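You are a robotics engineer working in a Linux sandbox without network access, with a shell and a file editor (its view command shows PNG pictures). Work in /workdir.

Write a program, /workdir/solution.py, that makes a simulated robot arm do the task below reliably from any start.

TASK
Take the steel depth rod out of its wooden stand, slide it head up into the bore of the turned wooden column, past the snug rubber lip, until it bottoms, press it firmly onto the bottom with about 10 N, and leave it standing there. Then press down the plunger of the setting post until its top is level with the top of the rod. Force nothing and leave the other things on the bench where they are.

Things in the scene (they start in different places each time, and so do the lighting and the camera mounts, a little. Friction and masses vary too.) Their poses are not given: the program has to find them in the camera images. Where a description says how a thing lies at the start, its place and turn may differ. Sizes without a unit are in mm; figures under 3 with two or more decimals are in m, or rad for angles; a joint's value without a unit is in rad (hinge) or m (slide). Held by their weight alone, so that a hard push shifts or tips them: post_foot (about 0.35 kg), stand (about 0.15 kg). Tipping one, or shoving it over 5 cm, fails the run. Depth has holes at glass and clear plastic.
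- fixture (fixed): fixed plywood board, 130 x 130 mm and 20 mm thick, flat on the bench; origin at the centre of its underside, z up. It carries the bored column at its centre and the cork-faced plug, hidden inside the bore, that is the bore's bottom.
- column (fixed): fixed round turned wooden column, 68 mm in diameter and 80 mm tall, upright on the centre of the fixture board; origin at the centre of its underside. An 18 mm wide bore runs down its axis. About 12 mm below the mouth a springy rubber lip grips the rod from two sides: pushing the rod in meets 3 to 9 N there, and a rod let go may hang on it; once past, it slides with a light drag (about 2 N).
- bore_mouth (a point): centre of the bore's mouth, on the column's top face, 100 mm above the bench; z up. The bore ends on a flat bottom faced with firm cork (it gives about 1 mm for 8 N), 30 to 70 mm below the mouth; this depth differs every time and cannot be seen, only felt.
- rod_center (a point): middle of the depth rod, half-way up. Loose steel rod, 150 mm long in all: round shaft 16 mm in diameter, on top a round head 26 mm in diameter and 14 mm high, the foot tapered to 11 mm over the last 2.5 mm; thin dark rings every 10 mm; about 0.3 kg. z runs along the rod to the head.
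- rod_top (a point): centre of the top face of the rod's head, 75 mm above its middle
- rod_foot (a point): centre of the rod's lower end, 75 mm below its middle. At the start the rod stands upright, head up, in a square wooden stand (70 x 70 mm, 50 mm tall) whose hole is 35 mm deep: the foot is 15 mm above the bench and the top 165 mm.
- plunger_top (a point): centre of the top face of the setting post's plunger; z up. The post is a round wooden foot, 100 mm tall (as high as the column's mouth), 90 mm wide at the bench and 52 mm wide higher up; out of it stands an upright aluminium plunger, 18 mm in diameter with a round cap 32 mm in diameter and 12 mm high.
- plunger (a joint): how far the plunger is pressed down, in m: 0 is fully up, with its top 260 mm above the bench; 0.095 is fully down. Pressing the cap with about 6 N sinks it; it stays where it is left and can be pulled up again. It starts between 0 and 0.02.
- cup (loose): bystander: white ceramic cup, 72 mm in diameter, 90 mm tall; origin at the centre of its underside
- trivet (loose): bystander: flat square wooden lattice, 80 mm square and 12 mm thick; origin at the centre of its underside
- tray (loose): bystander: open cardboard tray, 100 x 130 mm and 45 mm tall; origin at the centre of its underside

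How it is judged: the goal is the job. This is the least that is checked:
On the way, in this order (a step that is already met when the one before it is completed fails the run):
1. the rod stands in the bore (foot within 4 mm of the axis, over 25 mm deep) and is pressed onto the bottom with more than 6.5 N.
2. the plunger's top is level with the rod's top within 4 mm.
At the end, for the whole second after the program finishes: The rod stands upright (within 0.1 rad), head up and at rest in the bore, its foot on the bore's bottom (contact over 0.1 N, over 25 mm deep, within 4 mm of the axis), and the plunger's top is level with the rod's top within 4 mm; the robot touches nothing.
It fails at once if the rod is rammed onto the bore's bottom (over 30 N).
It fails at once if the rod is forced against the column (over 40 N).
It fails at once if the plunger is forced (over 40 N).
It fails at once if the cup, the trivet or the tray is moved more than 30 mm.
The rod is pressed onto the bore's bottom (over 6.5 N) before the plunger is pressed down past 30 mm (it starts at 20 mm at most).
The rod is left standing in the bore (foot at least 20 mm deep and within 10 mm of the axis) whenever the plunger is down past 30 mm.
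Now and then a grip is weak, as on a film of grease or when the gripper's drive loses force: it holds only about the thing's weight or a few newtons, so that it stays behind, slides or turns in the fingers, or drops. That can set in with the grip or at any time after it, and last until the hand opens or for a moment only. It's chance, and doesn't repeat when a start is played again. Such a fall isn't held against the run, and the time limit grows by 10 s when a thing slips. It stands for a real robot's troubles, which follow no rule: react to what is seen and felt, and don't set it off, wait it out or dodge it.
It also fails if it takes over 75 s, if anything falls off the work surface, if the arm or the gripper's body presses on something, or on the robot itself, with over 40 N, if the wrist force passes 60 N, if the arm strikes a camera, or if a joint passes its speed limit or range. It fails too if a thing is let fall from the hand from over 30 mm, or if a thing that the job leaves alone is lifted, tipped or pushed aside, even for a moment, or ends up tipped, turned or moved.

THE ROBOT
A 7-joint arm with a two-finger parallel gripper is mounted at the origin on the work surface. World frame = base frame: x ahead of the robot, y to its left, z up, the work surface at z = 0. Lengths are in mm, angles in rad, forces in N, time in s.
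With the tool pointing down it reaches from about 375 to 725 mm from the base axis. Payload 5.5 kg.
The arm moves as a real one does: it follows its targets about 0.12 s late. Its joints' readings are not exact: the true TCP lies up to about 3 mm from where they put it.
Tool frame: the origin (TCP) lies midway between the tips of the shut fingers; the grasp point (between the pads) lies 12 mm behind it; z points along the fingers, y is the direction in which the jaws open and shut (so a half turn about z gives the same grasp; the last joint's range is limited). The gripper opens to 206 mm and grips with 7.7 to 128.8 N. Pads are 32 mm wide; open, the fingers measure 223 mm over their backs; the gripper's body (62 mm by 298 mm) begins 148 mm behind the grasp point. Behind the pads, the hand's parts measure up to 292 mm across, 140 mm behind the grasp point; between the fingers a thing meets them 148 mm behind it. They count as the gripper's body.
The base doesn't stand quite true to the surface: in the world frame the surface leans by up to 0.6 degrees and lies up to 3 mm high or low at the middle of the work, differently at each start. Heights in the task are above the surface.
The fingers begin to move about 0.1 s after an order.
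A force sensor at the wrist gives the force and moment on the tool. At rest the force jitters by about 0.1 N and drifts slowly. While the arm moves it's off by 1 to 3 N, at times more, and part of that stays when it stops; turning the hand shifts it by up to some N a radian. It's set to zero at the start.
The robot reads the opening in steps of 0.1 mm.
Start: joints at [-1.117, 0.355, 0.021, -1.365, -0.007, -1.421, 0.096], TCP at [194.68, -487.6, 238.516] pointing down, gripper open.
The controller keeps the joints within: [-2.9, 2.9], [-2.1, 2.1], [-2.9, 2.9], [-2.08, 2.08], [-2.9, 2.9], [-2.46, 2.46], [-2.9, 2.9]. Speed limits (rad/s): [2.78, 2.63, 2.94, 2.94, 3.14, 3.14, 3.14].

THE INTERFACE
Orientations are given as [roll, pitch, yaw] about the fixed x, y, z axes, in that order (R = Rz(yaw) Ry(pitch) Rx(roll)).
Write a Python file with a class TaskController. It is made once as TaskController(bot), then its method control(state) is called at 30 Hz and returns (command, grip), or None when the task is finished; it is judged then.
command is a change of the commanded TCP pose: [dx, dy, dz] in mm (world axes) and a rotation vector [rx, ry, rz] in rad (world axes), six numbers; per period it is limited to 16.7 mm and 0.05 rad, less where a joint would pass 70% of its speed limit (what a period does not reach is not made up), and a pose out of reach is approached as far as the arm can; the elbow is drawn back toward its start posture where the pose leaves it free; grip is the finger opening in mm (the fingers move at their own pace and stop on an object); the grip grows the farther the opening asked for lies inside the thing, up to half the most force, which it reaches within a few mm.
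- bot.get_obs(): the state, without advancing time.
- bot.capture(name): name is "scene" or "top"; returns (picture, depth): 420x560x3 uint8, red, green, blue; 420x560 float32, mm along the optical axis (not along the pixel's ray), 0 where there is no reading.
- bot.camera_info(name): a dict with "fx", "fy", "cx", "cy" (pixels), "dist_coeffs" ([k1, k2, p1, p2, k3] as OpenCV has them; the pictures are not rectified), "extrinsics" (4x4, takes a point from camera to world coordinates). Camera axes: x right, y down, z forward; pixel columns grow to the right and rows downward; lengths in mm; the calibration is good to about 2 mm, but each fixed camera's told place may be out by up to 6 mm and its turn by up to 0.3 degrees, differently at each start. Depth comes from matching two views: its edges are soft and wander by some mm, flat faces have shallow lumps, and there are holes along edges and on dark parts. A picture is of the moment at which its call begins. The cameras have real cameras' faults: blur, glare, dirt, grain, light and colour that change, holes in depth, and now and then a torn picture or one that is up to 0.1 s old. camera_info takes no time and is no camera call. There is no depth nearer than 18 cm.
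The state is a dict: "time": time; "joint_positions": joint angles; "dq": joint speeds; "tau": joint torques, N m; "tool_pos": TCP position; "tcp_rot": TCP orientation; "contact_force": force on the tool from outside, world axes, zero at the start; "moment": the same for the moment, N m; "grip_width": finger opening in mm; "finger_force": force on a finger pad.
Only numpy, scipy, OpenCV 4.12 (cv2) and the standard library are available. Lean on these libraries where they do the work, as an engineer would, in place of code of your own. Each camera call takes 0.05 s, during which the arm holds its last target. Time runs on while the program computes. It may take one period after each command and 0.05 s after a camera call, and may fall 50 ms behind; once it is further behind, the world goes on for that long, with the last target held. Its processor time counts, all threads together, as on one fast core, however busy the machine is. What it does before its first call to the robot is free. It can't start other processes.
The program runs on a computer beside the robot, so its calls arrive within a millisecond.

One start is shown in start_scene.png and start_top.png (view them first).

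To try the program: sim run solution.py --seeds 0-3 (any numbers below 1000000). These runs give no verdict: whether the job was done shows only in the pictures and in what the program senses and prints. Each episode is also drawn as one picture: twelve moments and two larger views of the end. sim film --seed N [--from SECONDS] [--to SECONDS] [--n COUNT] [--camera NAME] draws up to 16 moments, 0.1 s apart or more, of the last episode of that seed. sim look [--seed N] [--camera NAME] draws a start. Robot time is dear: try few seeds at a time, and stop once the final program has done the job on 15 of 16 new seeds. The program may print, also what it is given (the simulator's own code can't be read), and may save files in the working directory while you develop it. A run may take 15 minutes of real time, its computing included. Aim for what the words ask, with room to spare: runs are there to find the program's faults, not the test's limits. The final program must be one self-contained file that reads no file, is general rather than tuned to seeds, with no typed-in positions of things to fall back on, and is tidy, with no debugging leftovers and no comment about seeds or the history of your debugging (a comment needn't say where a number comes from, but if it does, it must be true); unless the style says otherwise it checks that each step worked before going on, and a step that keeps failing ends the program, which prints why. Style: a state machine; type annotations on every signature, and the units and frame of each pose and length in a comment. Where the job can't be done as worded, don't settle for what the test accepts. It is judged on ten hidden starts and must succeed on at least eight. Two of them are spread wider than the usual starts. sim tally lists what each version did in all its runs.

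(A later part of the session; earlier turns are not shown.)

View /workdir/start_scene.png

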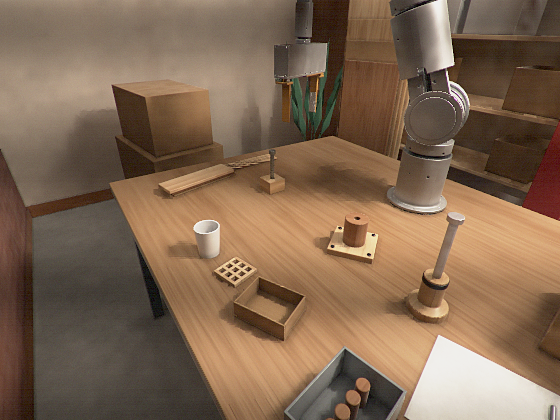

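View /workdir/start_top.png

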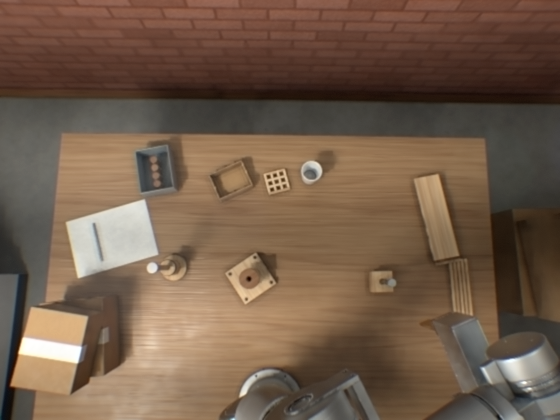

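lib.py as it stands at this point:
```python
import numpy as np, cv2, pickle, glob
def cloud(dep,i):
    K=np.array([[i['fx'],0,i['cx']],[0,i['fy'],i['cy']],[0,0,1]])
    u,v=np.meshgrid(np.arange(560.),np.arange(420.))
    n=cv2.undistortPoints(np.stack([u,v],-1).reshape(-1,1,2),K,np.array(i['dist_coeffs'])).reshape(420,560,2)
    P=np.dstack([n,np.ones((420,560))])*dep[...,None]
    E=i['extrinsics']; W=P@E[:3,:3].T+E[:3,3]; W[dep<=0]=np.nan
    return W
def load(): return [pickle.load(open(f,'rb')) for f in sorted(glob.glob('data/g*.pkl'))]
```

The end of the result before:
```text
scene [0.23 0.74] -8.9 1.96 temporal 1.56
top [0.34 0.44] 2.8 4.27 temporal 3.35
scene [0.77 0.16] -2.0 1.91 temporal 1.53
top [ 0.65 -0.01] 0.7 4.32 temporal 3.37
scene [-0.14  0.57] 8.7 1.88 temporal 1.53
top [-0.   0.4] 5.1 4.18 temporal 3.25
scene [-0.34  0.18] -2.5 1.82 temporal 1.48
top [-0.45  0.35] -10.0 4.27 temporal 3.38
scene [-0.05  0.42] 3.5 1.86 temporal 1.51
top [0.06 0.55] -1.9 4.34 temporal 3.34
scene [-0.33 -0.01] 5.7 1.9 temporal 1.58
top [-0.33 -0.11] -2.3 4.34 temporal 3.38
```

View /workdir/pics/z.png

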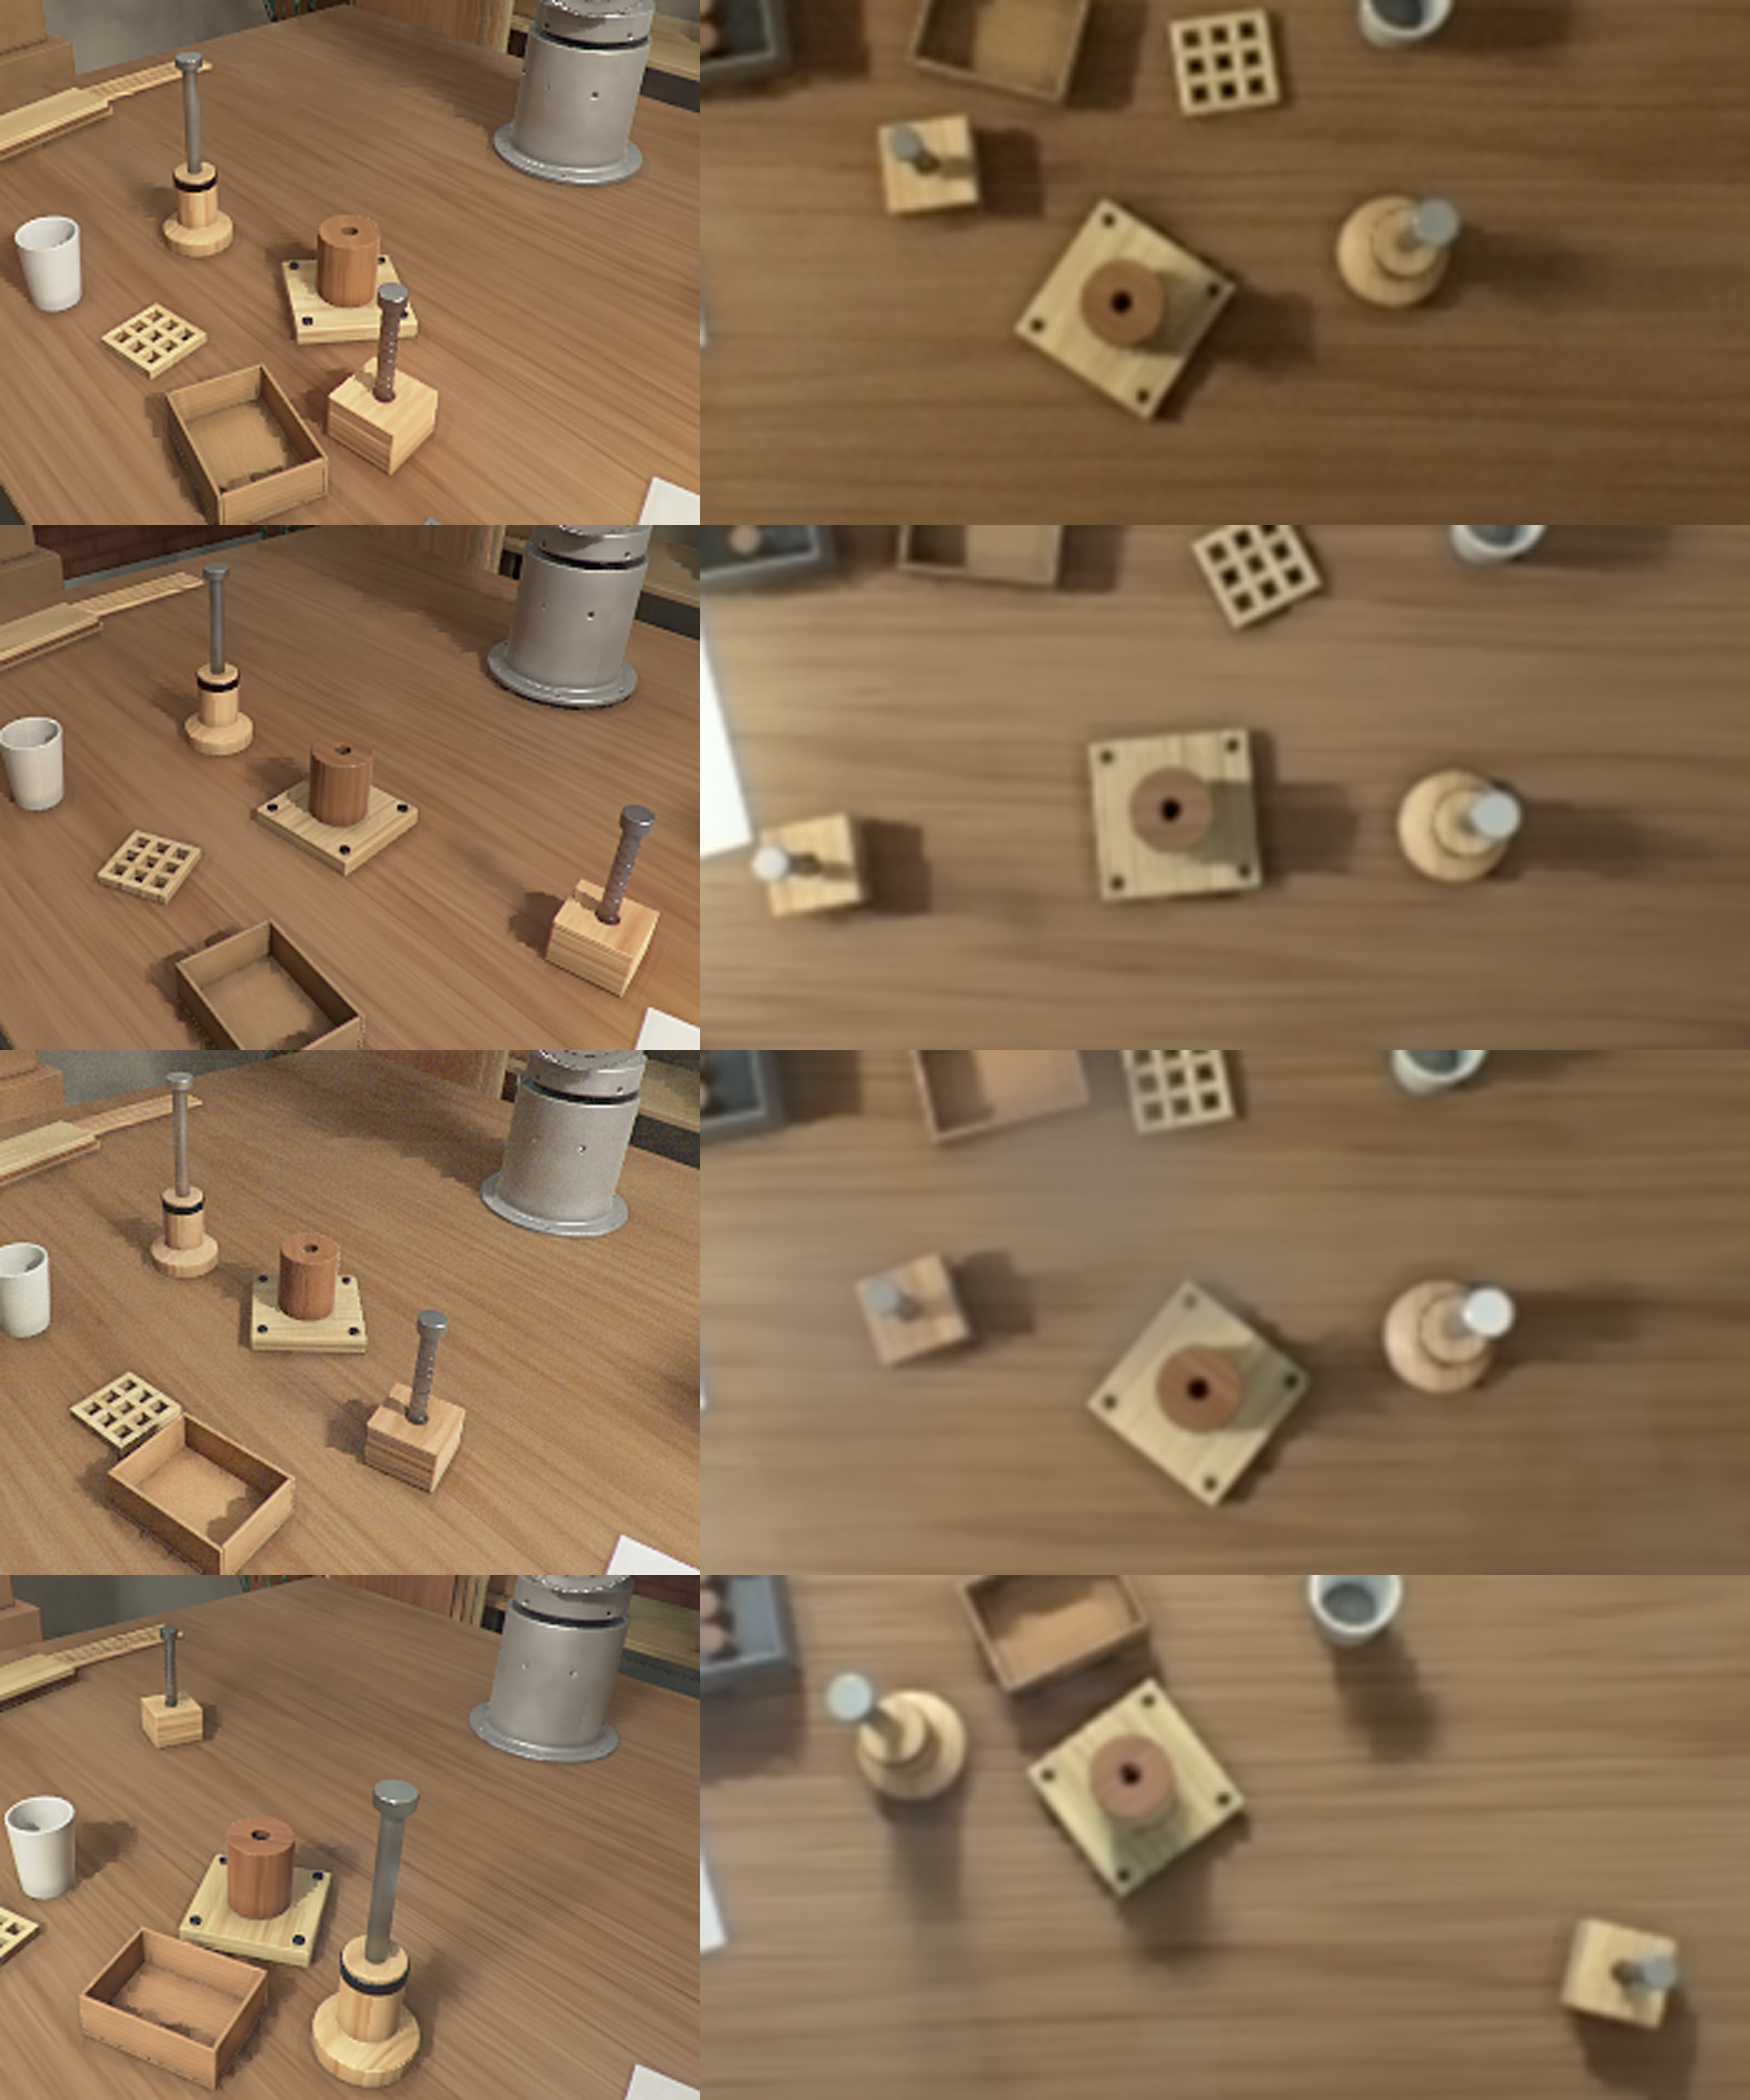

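```bash
cd /workdir; cat > vis.py <<'E'
from __future__ import annotations
import numpy as np, cv2
from dataclasses import dataclass
from typing import Any
from scipy import ndimage, optimize
from scipy.spatial.transform import Rotation
Array = np.ndarray

class View:
    def __init__(self, info, frames):
        self.K = np.array([[info["fx"], 0, info["cx"]], [0, info["fy"], info["cy"]], [0, 0, 1.0]])
        self.dist = np.asarray(info["dist_coeffs"], float)
        pose = np.asarray(info["extrinsics"], float)
        self.colour = np.median([f[0] for f in frames], axis=0).astype(np.float32)
        d = np.stack([f[1] for f in frames])
        n = (d > 0).sum(0)
        s = np.sort(d, axis=0)
        self.depth = np.take_along_axis(s, (len(d) - (n + 1) // 2).clip(0, len(d)-1)[None], 0)[0]
        self.depth[n<2]=np.nan
        v, u = np.indices(self.depth.shape, dtype=np.float32)
        rays = cv2.undistortPoints(np.dstack([u, v]).reshape(-1, 1, 2), self.K, self.dist).reshape(-1, 2)
        local = np.c_[rays, np.ones(len(rays))] * self.depth.reshape(-1, 1)
        pts = local @ pose[:3, :3].T + pose[:3, 3]
        reach = np.hypot(pts[:, 0], pts[:, 1])
        work = (pts[:, 0] > 150) & (reach > 300) & (reach < 800)
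        flat = pts[work & (abs(pts[:, 2]) < 30)][::3]
        A = np.c_[flat[:, :2], np.ones(len(flat))]
        keep = np.ones(len(flat), bool)
        for _ in range(6):
            c = np.linalg.lstsq(A[keep], flat[keep, 2], rcond=None)[0]
            r = flat[:, 2] - A @ c
            keep = abs(r) < 2.5 * r[keep].std()
        self.slope = c[:2]
        level = Rotation.align_vectors([[0, 0, 1]], [[-c[0], -c[1], 1]])[0].as_matrix()
        self.R = level @ pose[:3, :3]
        self.eye = level @ (pose[:3, 3] - [0, 0, c[2]])
        self.points = local[work] @ self.R.T + self.eye
        self.c=c

    def project(self, pts):
        local = (pts - self.eye) @ self.R
        x, y = local[..., 0] / local[..., 2], local[..., 1] / local[..., 2]
        k1,k2,p1,p2,k3=self.dist
        r2=x*x+y*y; g=1+r2*(k1+r2*(k2+r2*k3))
        xd=x*g+2*p1*x*y+p2*(r2+2*x*x); yd=y*g+p1*(r2+2*y*y)+2*p2*x*y
        return np.stack([xd*self.K[0,0]+self.K[0,2], yd*self.K[1,1]+self.K[1,2]],-1), local[..., 2]

    def gap(self, pts):
        px, z = self.project(pts)
        return ndimage.map_coordinates(self.depth, [px[..., 1], px[..., 0]], order=0, cval=np.nan) - z

def ring(r, z, n=8):
    a = np.arange(n) * 2 * np.pi / n
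    return np.c_[r * np.cos(a), r * np.sin(a), np.full(n, z)]
def axis(zs): return np.array([[0,0,z] for z in zs],float)

SH={'post':dict(top=(225,275),solid=np.vstack([axis(range(120,245,20)),ring(7,245,4),ring(36,22),ring(18,98,4)]),free=np.vstack([ring(45,150),ring(45,230),axis([300,320])])),
    'rod':dict(top=(140,180),solid=np.vstack([axis(range(70,165,15)),ring(5,163,4),ring(24,50)]),free=np.vstack([ring(40,100),ring(40,160),axis([200,215,230])])),
    'column':dict(top=(88,115),solid=np.vstack([ring(16,100),ring(25,100),ring(54,20)]),free=np.vstack([ring(58,90),axis([140,160,180])]))}
def coarse(views,name,avoid=()):
    s=SH[name]
    P=np.vstack([v.points[(v.points[:,2]>s['top'][0])&(v.points[:,2]<s['top'][1]),:2] for v in views])
    cells=np.unique(np.round(P/8),axis=0)*8
    def score(v,C):
        C=np.c_[C,np.zeros(len(C))][:,None]
        g=v.gap(C+s['solid']); f=v.gap(C+s['free'])
        return ((abs(g)<18).mean(1)-(g>25).mean(1)-2*(abs(f)<15).mean(1))
    for a in avoid: cells=cells[np.linalg.norm(cells-a,axis=1)>70]
    sc=sum(score(v,cells) for v in views)
    b=cells[sc.argmax()]
    far=np.linalg.norm(cells-b,axis=1)>40
    out=[]
    G=b+np.mgrid[-20:21:2,-20:21:2].reshape(2,-1).T
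    for v in views:
        q=score(v,G); w=np.clip(q-(q.max()-.15),0,None); out.append((w@G/w.sum(),q.max()))
    return b,sc.max(),sc[far].max() if far.any() else -9,out
E
cat > v3.py <<'E'
from lib import *
from vis import *
import time
for d in load():
    t=time.process_time()
    V=[View(d[n+'_i'],d[n]) for n in('scene','top')]
    t1=time.process_time()
    av=[]
    for n in SH:
        b,s,s2,o=coarse(V,n,av); av.append(b)
        print(n,b,round(s,2),round(s2,2),[(p.round(1),round(float(q),2)) for p,q in o],(o[0][0]-o[1][0]).round(1))
    print(t1-t,time.process_time()-t1)
E
python3 v3.py
```

```text
post [ 584. -152.] 1.39 0.16 [(array([ 578.8, -154.7]), 0.91), (array([ 584.4, -152.7]), 0.78)] [-5.7 -2. ]
rod [640. 224.] 1.47 0.42 [(array([641.2, 229.7]), 1.0), (array([645. , 220.3]), 0.89)] [-3.7  9.4]
column [536.  64.] 1.79 -0.08 [(array([531. ,  68.2]), 0.88), (array([536.6,  63.1]), 1.0)] [-5.6  5. ]
0.548513193 0.08054250299999999
post [ 520. -176.] 1.09 0.13 [(array([ 526.7, -167.6]), 0.7), (array([ 518.3, -174.7]), 0.74)] [8.4 7.2]
rod [480. 344.] 1.79 0.26 [(array([485.6, 350.3]), 1.0), (array([474.7, 340.1]), 0.95)] [10.9 10.2]
column [528.  48.] 1.62 -0.08 [(array([533.5,  62.1]), 0.96), (array([525.9,  45.9]), 1.0)] [ 7.7 16.2]
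0.6278159760000002 0.07805054999999994
post [ 552. -184.] 1.37 0.16 [(array([ 548. , -185.8]), 0.91), (array([ 551.2, -183.9]), 0.78)] [-3.2 -2. ]
rod [568. 232.] 1.58 0.11 [(array([573.7, 237.6]), 1.0), (array([569.3, 228.3]), 0.89)] [4.4 9.3]
column [512.   8.] 1.79 0.0 [(array([508.2,  11. ]), 0.96), (array([508.7,   1.6]), 1.0)] [-0.5  9.4]
0.5923130269999999 0.07772526199999996
post [656. 256.] 1.26 0.21 [(array([663.8, 254.7]), 0.91), (array([647.1, 259.3]), 0.87)] [16.7 -4.6]
rod [ 456. -320.] 1.21 0.42 [(array([ 462., -319.]), 0.79), (array([ 452.6, -316.3]), 0.95)] [ 9.3 -2.7]
column [616.  72.] 1.79 -0.08 [(array([626.8,  73.7]), 0.96), (array([612.3,  72.4]), 1.0)] [14.5  1.2]
0.608744782 0.077775178
post [ 680. -224.] 1.3 0.16 [(array([ 680.6, -222.1]), 0.91), (array([ 667.7, -223.9]), 0.83)] [12.9  1.7]
rod [512. 320.] 1.63 0.11 [(array([524. , 330.4]), 1.0), (array([514. , 324.5]), 0.95)] [10.   5.9]
column [640.  32.] 1.75 0.13 [(array([648.4,  38.8]), 0.96), (array([636.2,  29.6]), 1.0)] [12.2  9.2]
0.6277002369999996 0.07776921400000081
post [632. 216.] 1.35 0.16 [(array([643.8, 223.1]), 0.96), (array([626.1, 208.4]), 0.83)] [17.8 14.7]
rod [ 528. -272.] 1.47 0.26 [(array([ 529. , -275.3]), 1.0), (array([ 525. , -273.5]), 0.89)] [ 4.  -1.8]
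column [648. -72.] 1.92 0.25 [(array([651.8, -66.1]), 0.92), (array([641.7, -71.8]), 1.0)] [10.2  5.7]
0.5593897329999997 0.06453850900000013
```

```bash
cd /workdir; cat vis.py > exp1.py; cat >> exp1.py <<'E'
import pickle
class TaskController:
    def __init__(s,bot):
        s.bot=bot; s.g=s.run(); s.log=[]; s.grip=100; s.tag=''; s.pics=[]
    def control(s,st):
        s.st=st
        if not hasattr(s,'p'): s.p=st['tool_pos'].copy(); s.R=Rotation.from_euler('xyz',st['tcp_rot'])
        try: p,R=next(s.g)
        except StopIteration:
            pickle.dump((s.log,s.pics),open('/workdir/data/exp1.pkl','wb')); return None
        c=np.r_[p-s.p,(R*s.R.inv()).as_rotvec()]; s.p=p.copy(); s.R=R
        s.log.append(dict(st,cmd=p.copy(),gc=s.grip,tag=s.tag))
        return c,s.grip
    def mv(s,p,yaw,T):
        p0=s.p.copy();R0=s.R; rv=(Rotation.from_euler('xyz',[np.pi,0,yaw])*R0.inv()).as_rotvec(); n=int(T*30)
        for i in range(1,n+1):
            u=i/n;u=u*u*(3-2*u); yield p0+(np.array(p)-p0)*u,Rotation.from_rotvec(rv*u)*R0
    def w(s,T):
        for i in range(int(T*30)): yield s.p,s.R
    def run(s):
        V=[View(s.bot.camera_info(n),[s.bot.capture(n) for _ in range(3)]) for n in('scene','top')]
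        av=[];L={}
        for n in SH:
            b,_,_,o=coarse(V,n,av); av.append(b); L[n]=(o[0][0]+o[1][0])/2
        print(L,s.bot.get_obs()['time'])
        s.tag='fly'
        yield from s.mv([250,-470,340],-1.1,.7)
        yield from s.mv([540,-50,340],0,1.8)
        s.grip=30
        yield from s.mv([610,340,400],0.49,1.8)
        yield from s.w(1)
        s.pics.append((s.st,[s.bot.capture('scene') for _ in range(5)],s.bot.camera_info('scene')))
        yield from s.mv([610,340,400],0.49-1.57,1.5)
        yield from s.w(1)
        s.pics.append((s.st,[s.bot.capture('scene') for _ in range(5)],s.bot.camera_info('scene')))
        c=L['column']; s.grip=0
        yield from s.mv([*c,330],0,1.8)
        s.grip=30
        yield from s.mv([*c,120],0,1.2)
        s.tag='touch'
        yield from s.w(.5)
        f0=s.st['contact_force'].copy()
        while s.st['contact_force'][2]-f0[2]<3 and s.p[2]>85: yield s.p-[0,0,8/30],s.R
        yield from s.w(.7)
        for i in range(10): yield s.p+[0,0,.15],s.R
        yield from s.mv([*c,115],0,.5)
        s.tag='pinch';s.grip=100
        yield from s.w(1)
        yield from s.mv([*c,84],0,.6)
        yield from s.w(.5)
        f0=s.st['contact_force'].copy()
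        while abs(s.st['contact_force'][1]-f0[1])<3 and s.grip>64:
            s.grip-=.5; yield s.p,s.R
        yield from s.w(1)
        s.grip=100
        yield from s.w(.6)
        yield from s.mv([*c,150],0,.6)
E
sim run exp1.py --seeds 0; cat > v4.py <<'E'
from lib import *
log,pics=pickle.load(open('data/exp1.pkl','rb'))
np.set_printoptions(precision=2,suppress=True,linewidth=200)
for i,l in enumerate(log):
    if (l['tag']=='fly' and i%8==0) or (l['tag']!='fly' and i%2==0): print(l['tag'],round(l['time'],2),l['cmd'],l['tool_pos']-l['cmd'],l['contact_force'],l['moment'],l['gc'],l['grip_width'],round(l['finger_force'],1))
cv2.imwrite('pics/z.png',np.hstack([cv2.resize(np.mean([c[0] for c in p[1]],0).astype(np.uint8)[:240,180:400,::-1],None,fx=4,fy=4,interpolation=cv2.INTER_CUBIC) for p in pics]))
E
python3 v4.py
```

View /workdir/pics/z.png

```text
seed 0: stopped at 7.16 s: the arm or the gripper's body pressed on something with over 40 N (7.16 s, 0.07 s of it while the program computed)
  peaks (forces smoothed over 0.04 s; joint_speed as a share of its limit): {'wrist_N': 53.09, 'joint_speed': 0.73}
  printed:
    {'post': array([ 549.28328943, -185.40050391]), 'rod': array([571.79370933, 232.84714888]), 'column': array([507.90764209,   6.2203341 ])} 0.3667
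seed 0 drawn, picture: /workdir/pics/film_7_0.png
1 run
Traceback (most recent call last):
  File "/workdir/v4.py", line 2, in <module>
    log,pics=pickle.load(open('data/exp1.pkl','rb'))
                         ~~~~^^^^^^^^^^^^^^^^^^^^^^
FileNotFoundError: [Errno 2] No such file or directory: 'data/exp1.pkl'
```

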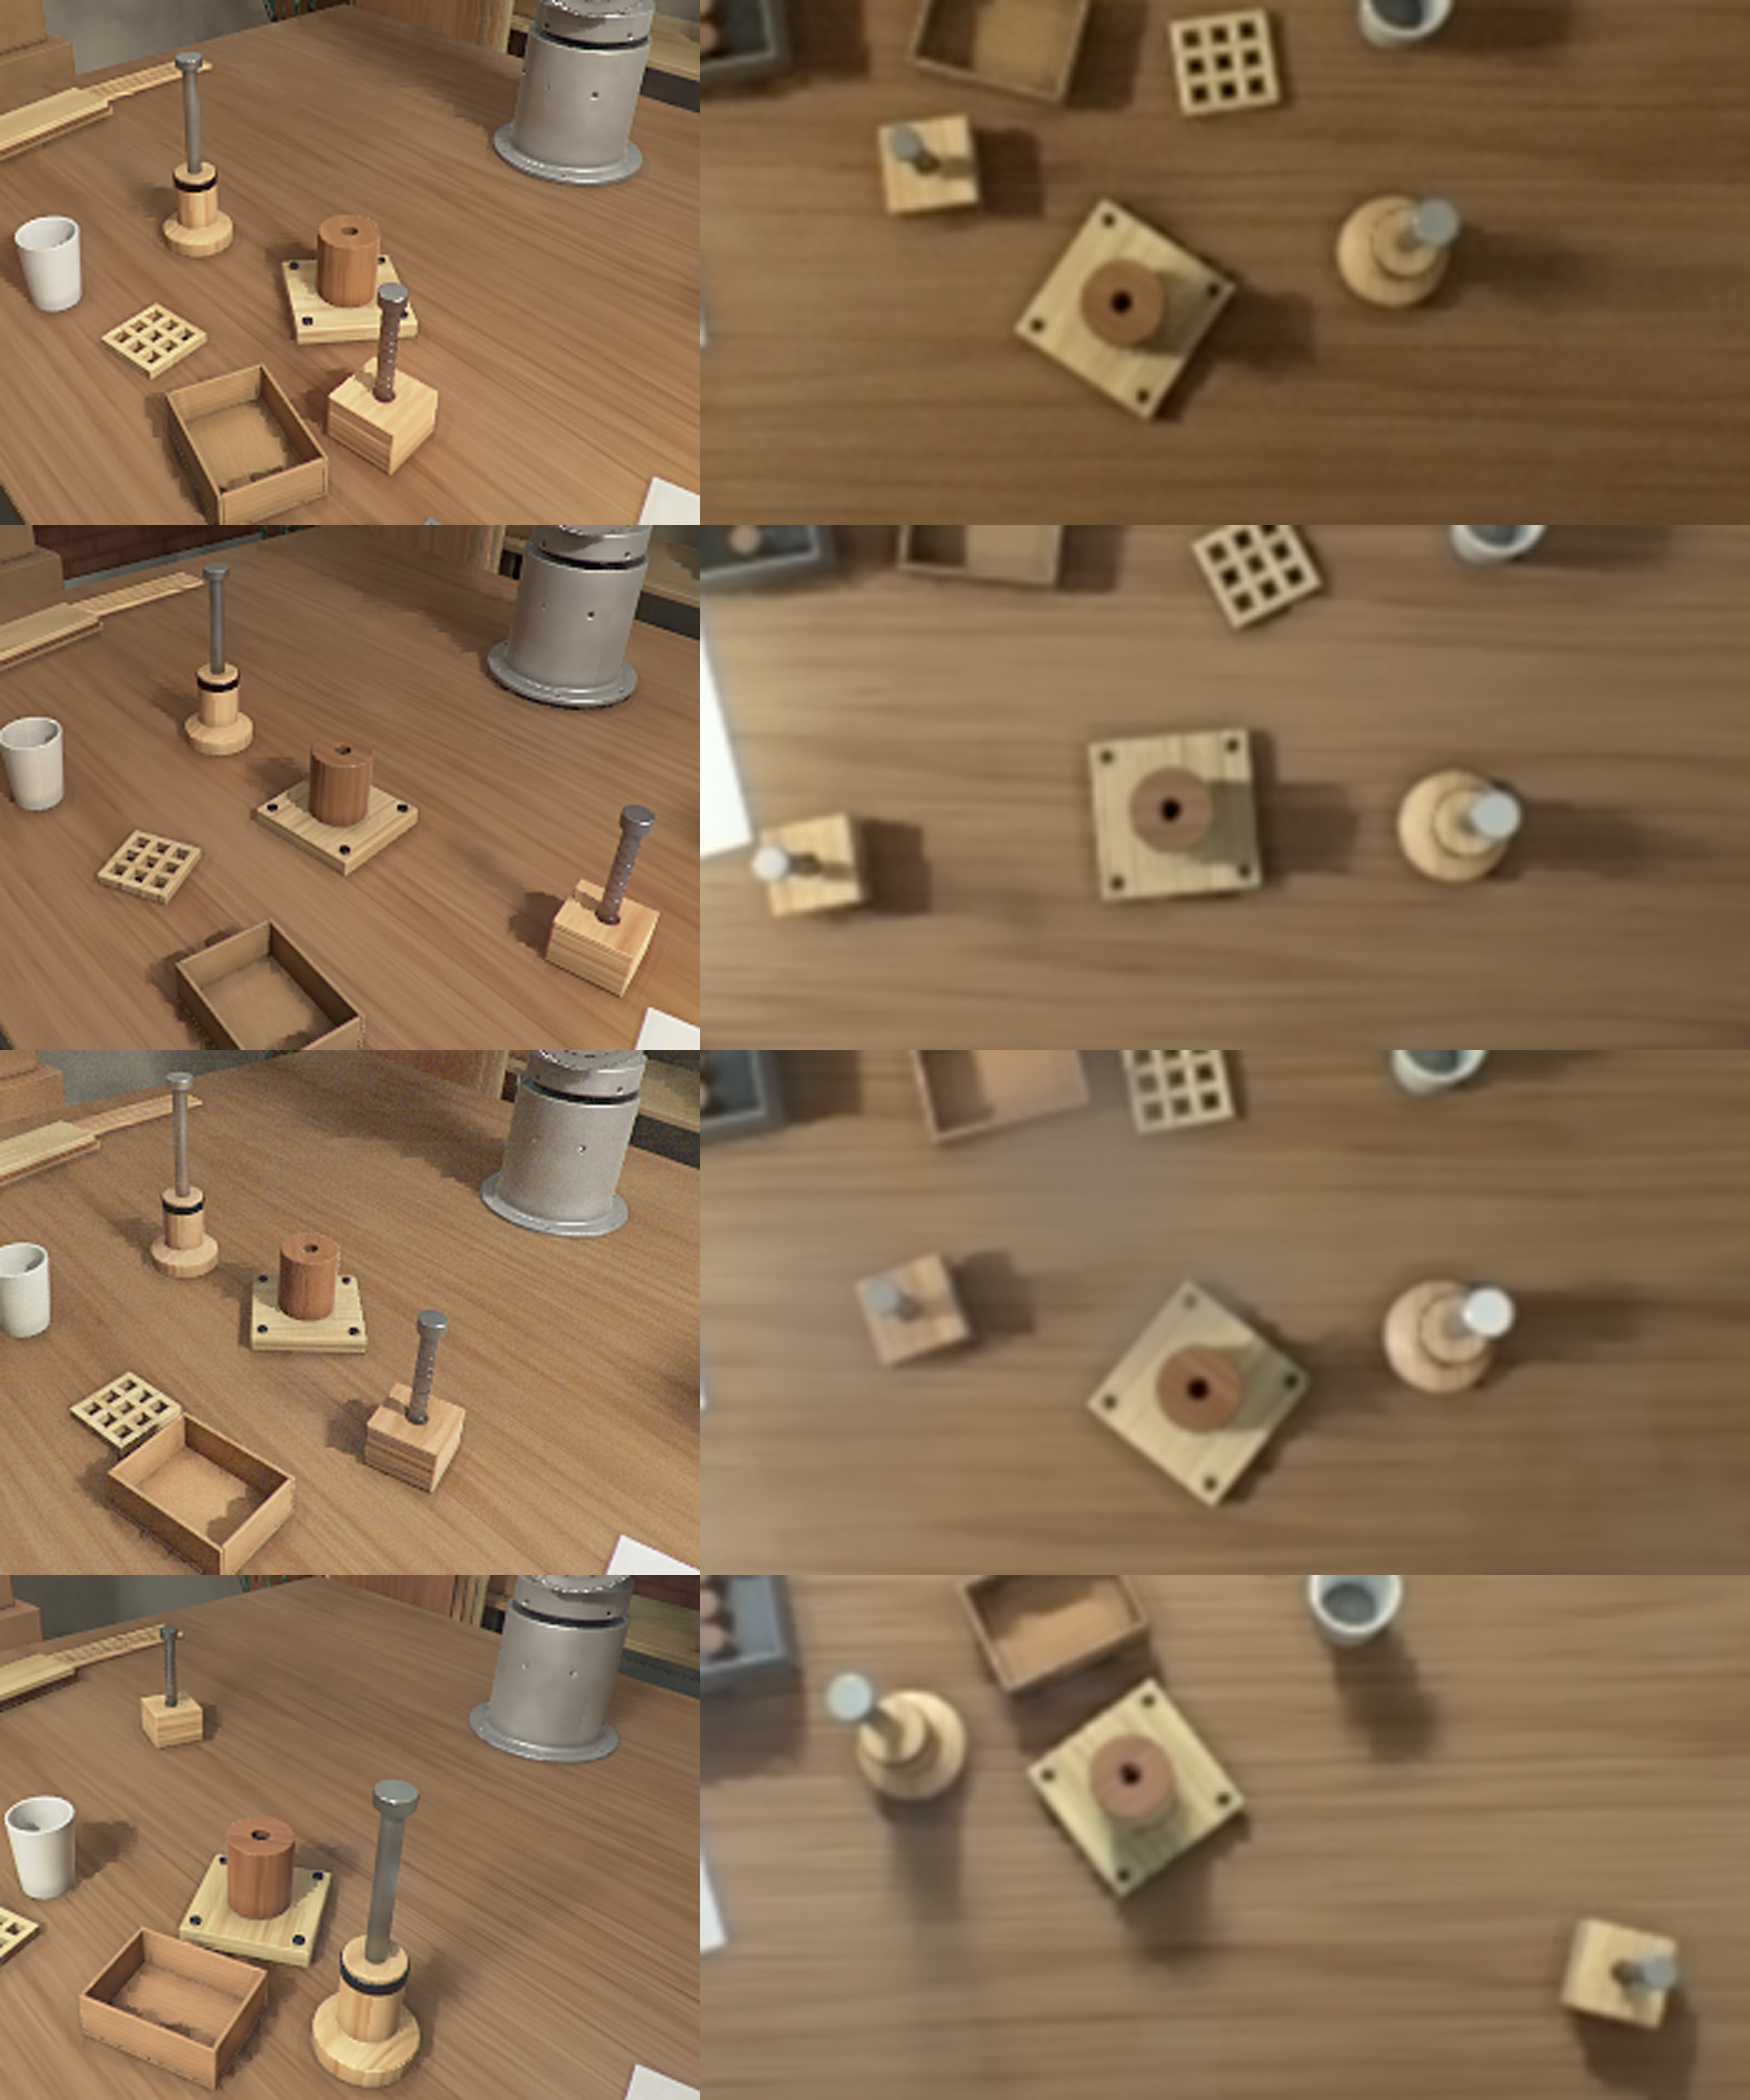

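View /workdir/pics/film_7_0.png

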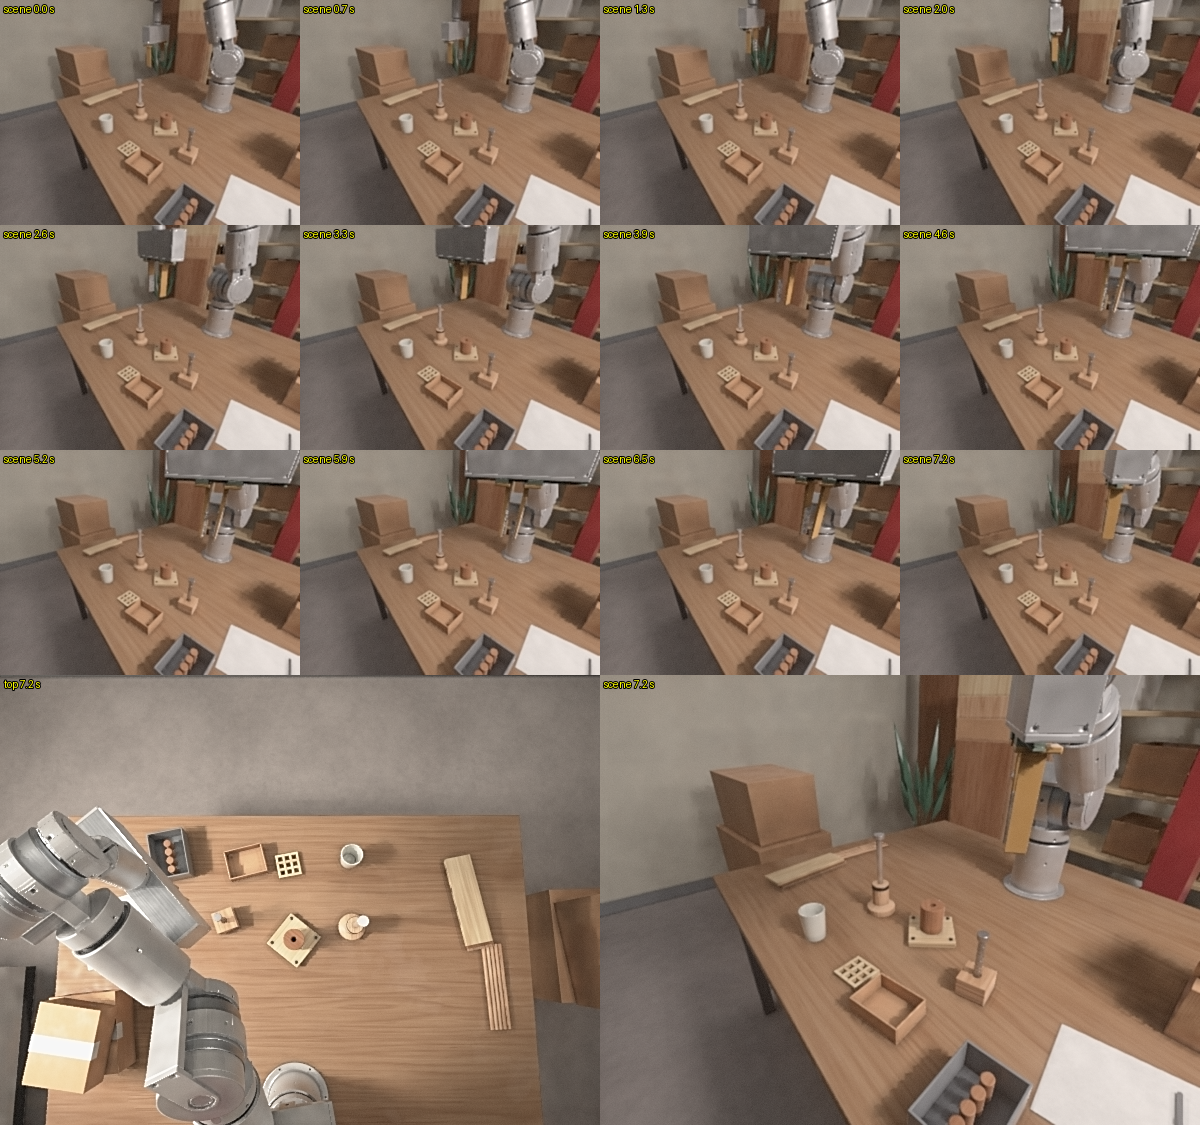

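```bash
cd /workdir; python3 - <<'E'
s=open('exp1.py').read()
s=s.replace("s.mv([610,340,400],0.49-1.57,1.5)","s.mv([610,340,300],0.49-.6,1.5)")
open('exp1.py','w').write(s)
E
sim run exp1.py --seeds 0; sed -i "s/\[:240,180:400/[:240,280:480/; s/,round(l\['finger_force'\],1))/,round(l['finger_force'],1),l['joint_positions'][[1,3,5]])/" v4.py; python3 v4.py
```

View /workdir/pics/z.png

```text
seed 0: stopped at 13.87 s: the force at the wrist passed 60 N (13.87 s)
  peaks (forces smoothed over 0.04 s; joint_speed as a share of its limit): {'wrist_N': 60.73, 'joint_speed': 0.73}
  printed:
    {'post': array([ 548.68943501, -185.80681656]), 'rod': array([570.70782709, 232.56569008]), 'column': array([508.56409667,   6.47375077])} 0.3
seed 0 drawn, picture: /workdir/pics/film_8_0.png
1 run
Traceback (most recent call last):
  File "/workdir/v4.py", line 2, in <module>
    log,pics=pickle.load(open('data/exp1.pkl','rb'))
                         ~~~~^^^^^^^^^^^^^^^^^^^^^^
FileNotFoundError: [Errno 2] No such file or directory: 'data/exp1.pkl'
```

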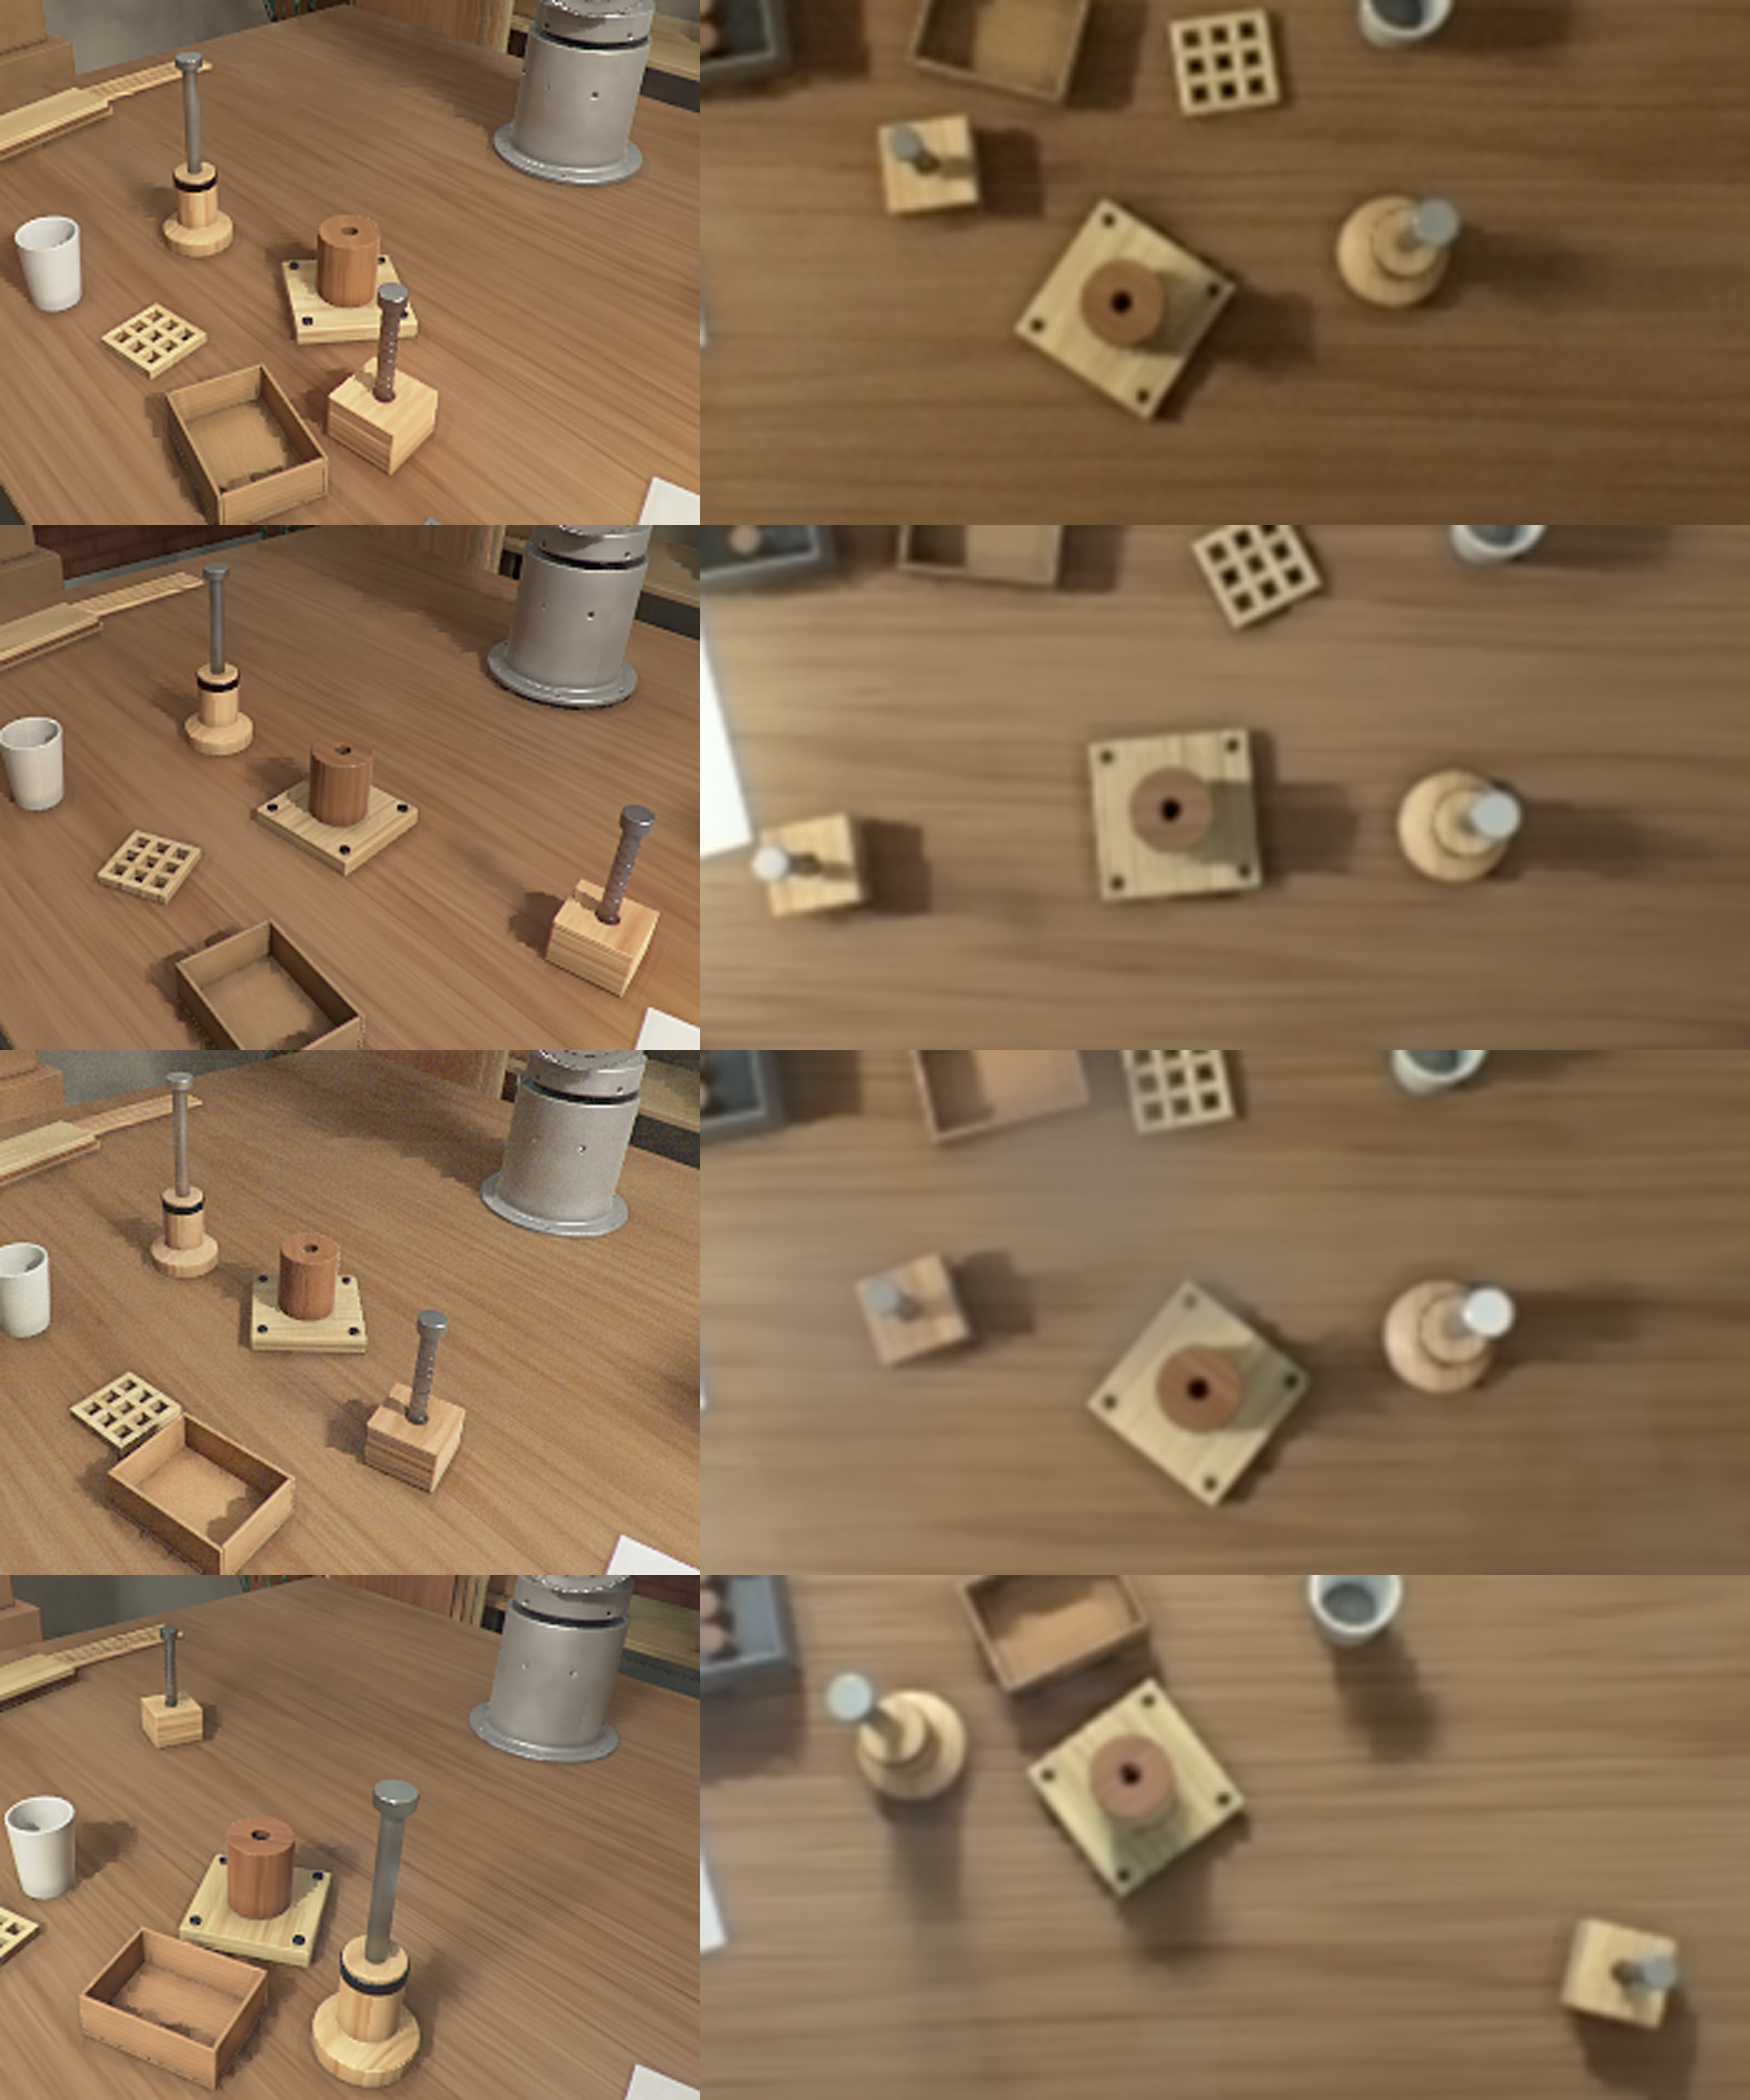

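```bash
cd /workdir; rm pics/z.png; sim film --seed 0 --from 5.5 --to 5.6 --n 1 --camera scene; sim film --seed 0 --from 11.5 --to 13.9 --n 6 --camera scene;  sim film --seed 0 --from 5.5 --to 5.6 --n 1 --camera foo
```

```text
picture: /workdir/pics/part_0_0.png
picture: /workdir/pics/part_1_0.png
refused: cameras: scene, top
```

View /workdir/pics/part_0_0.png

View /workdir/pics/part_1_0.png

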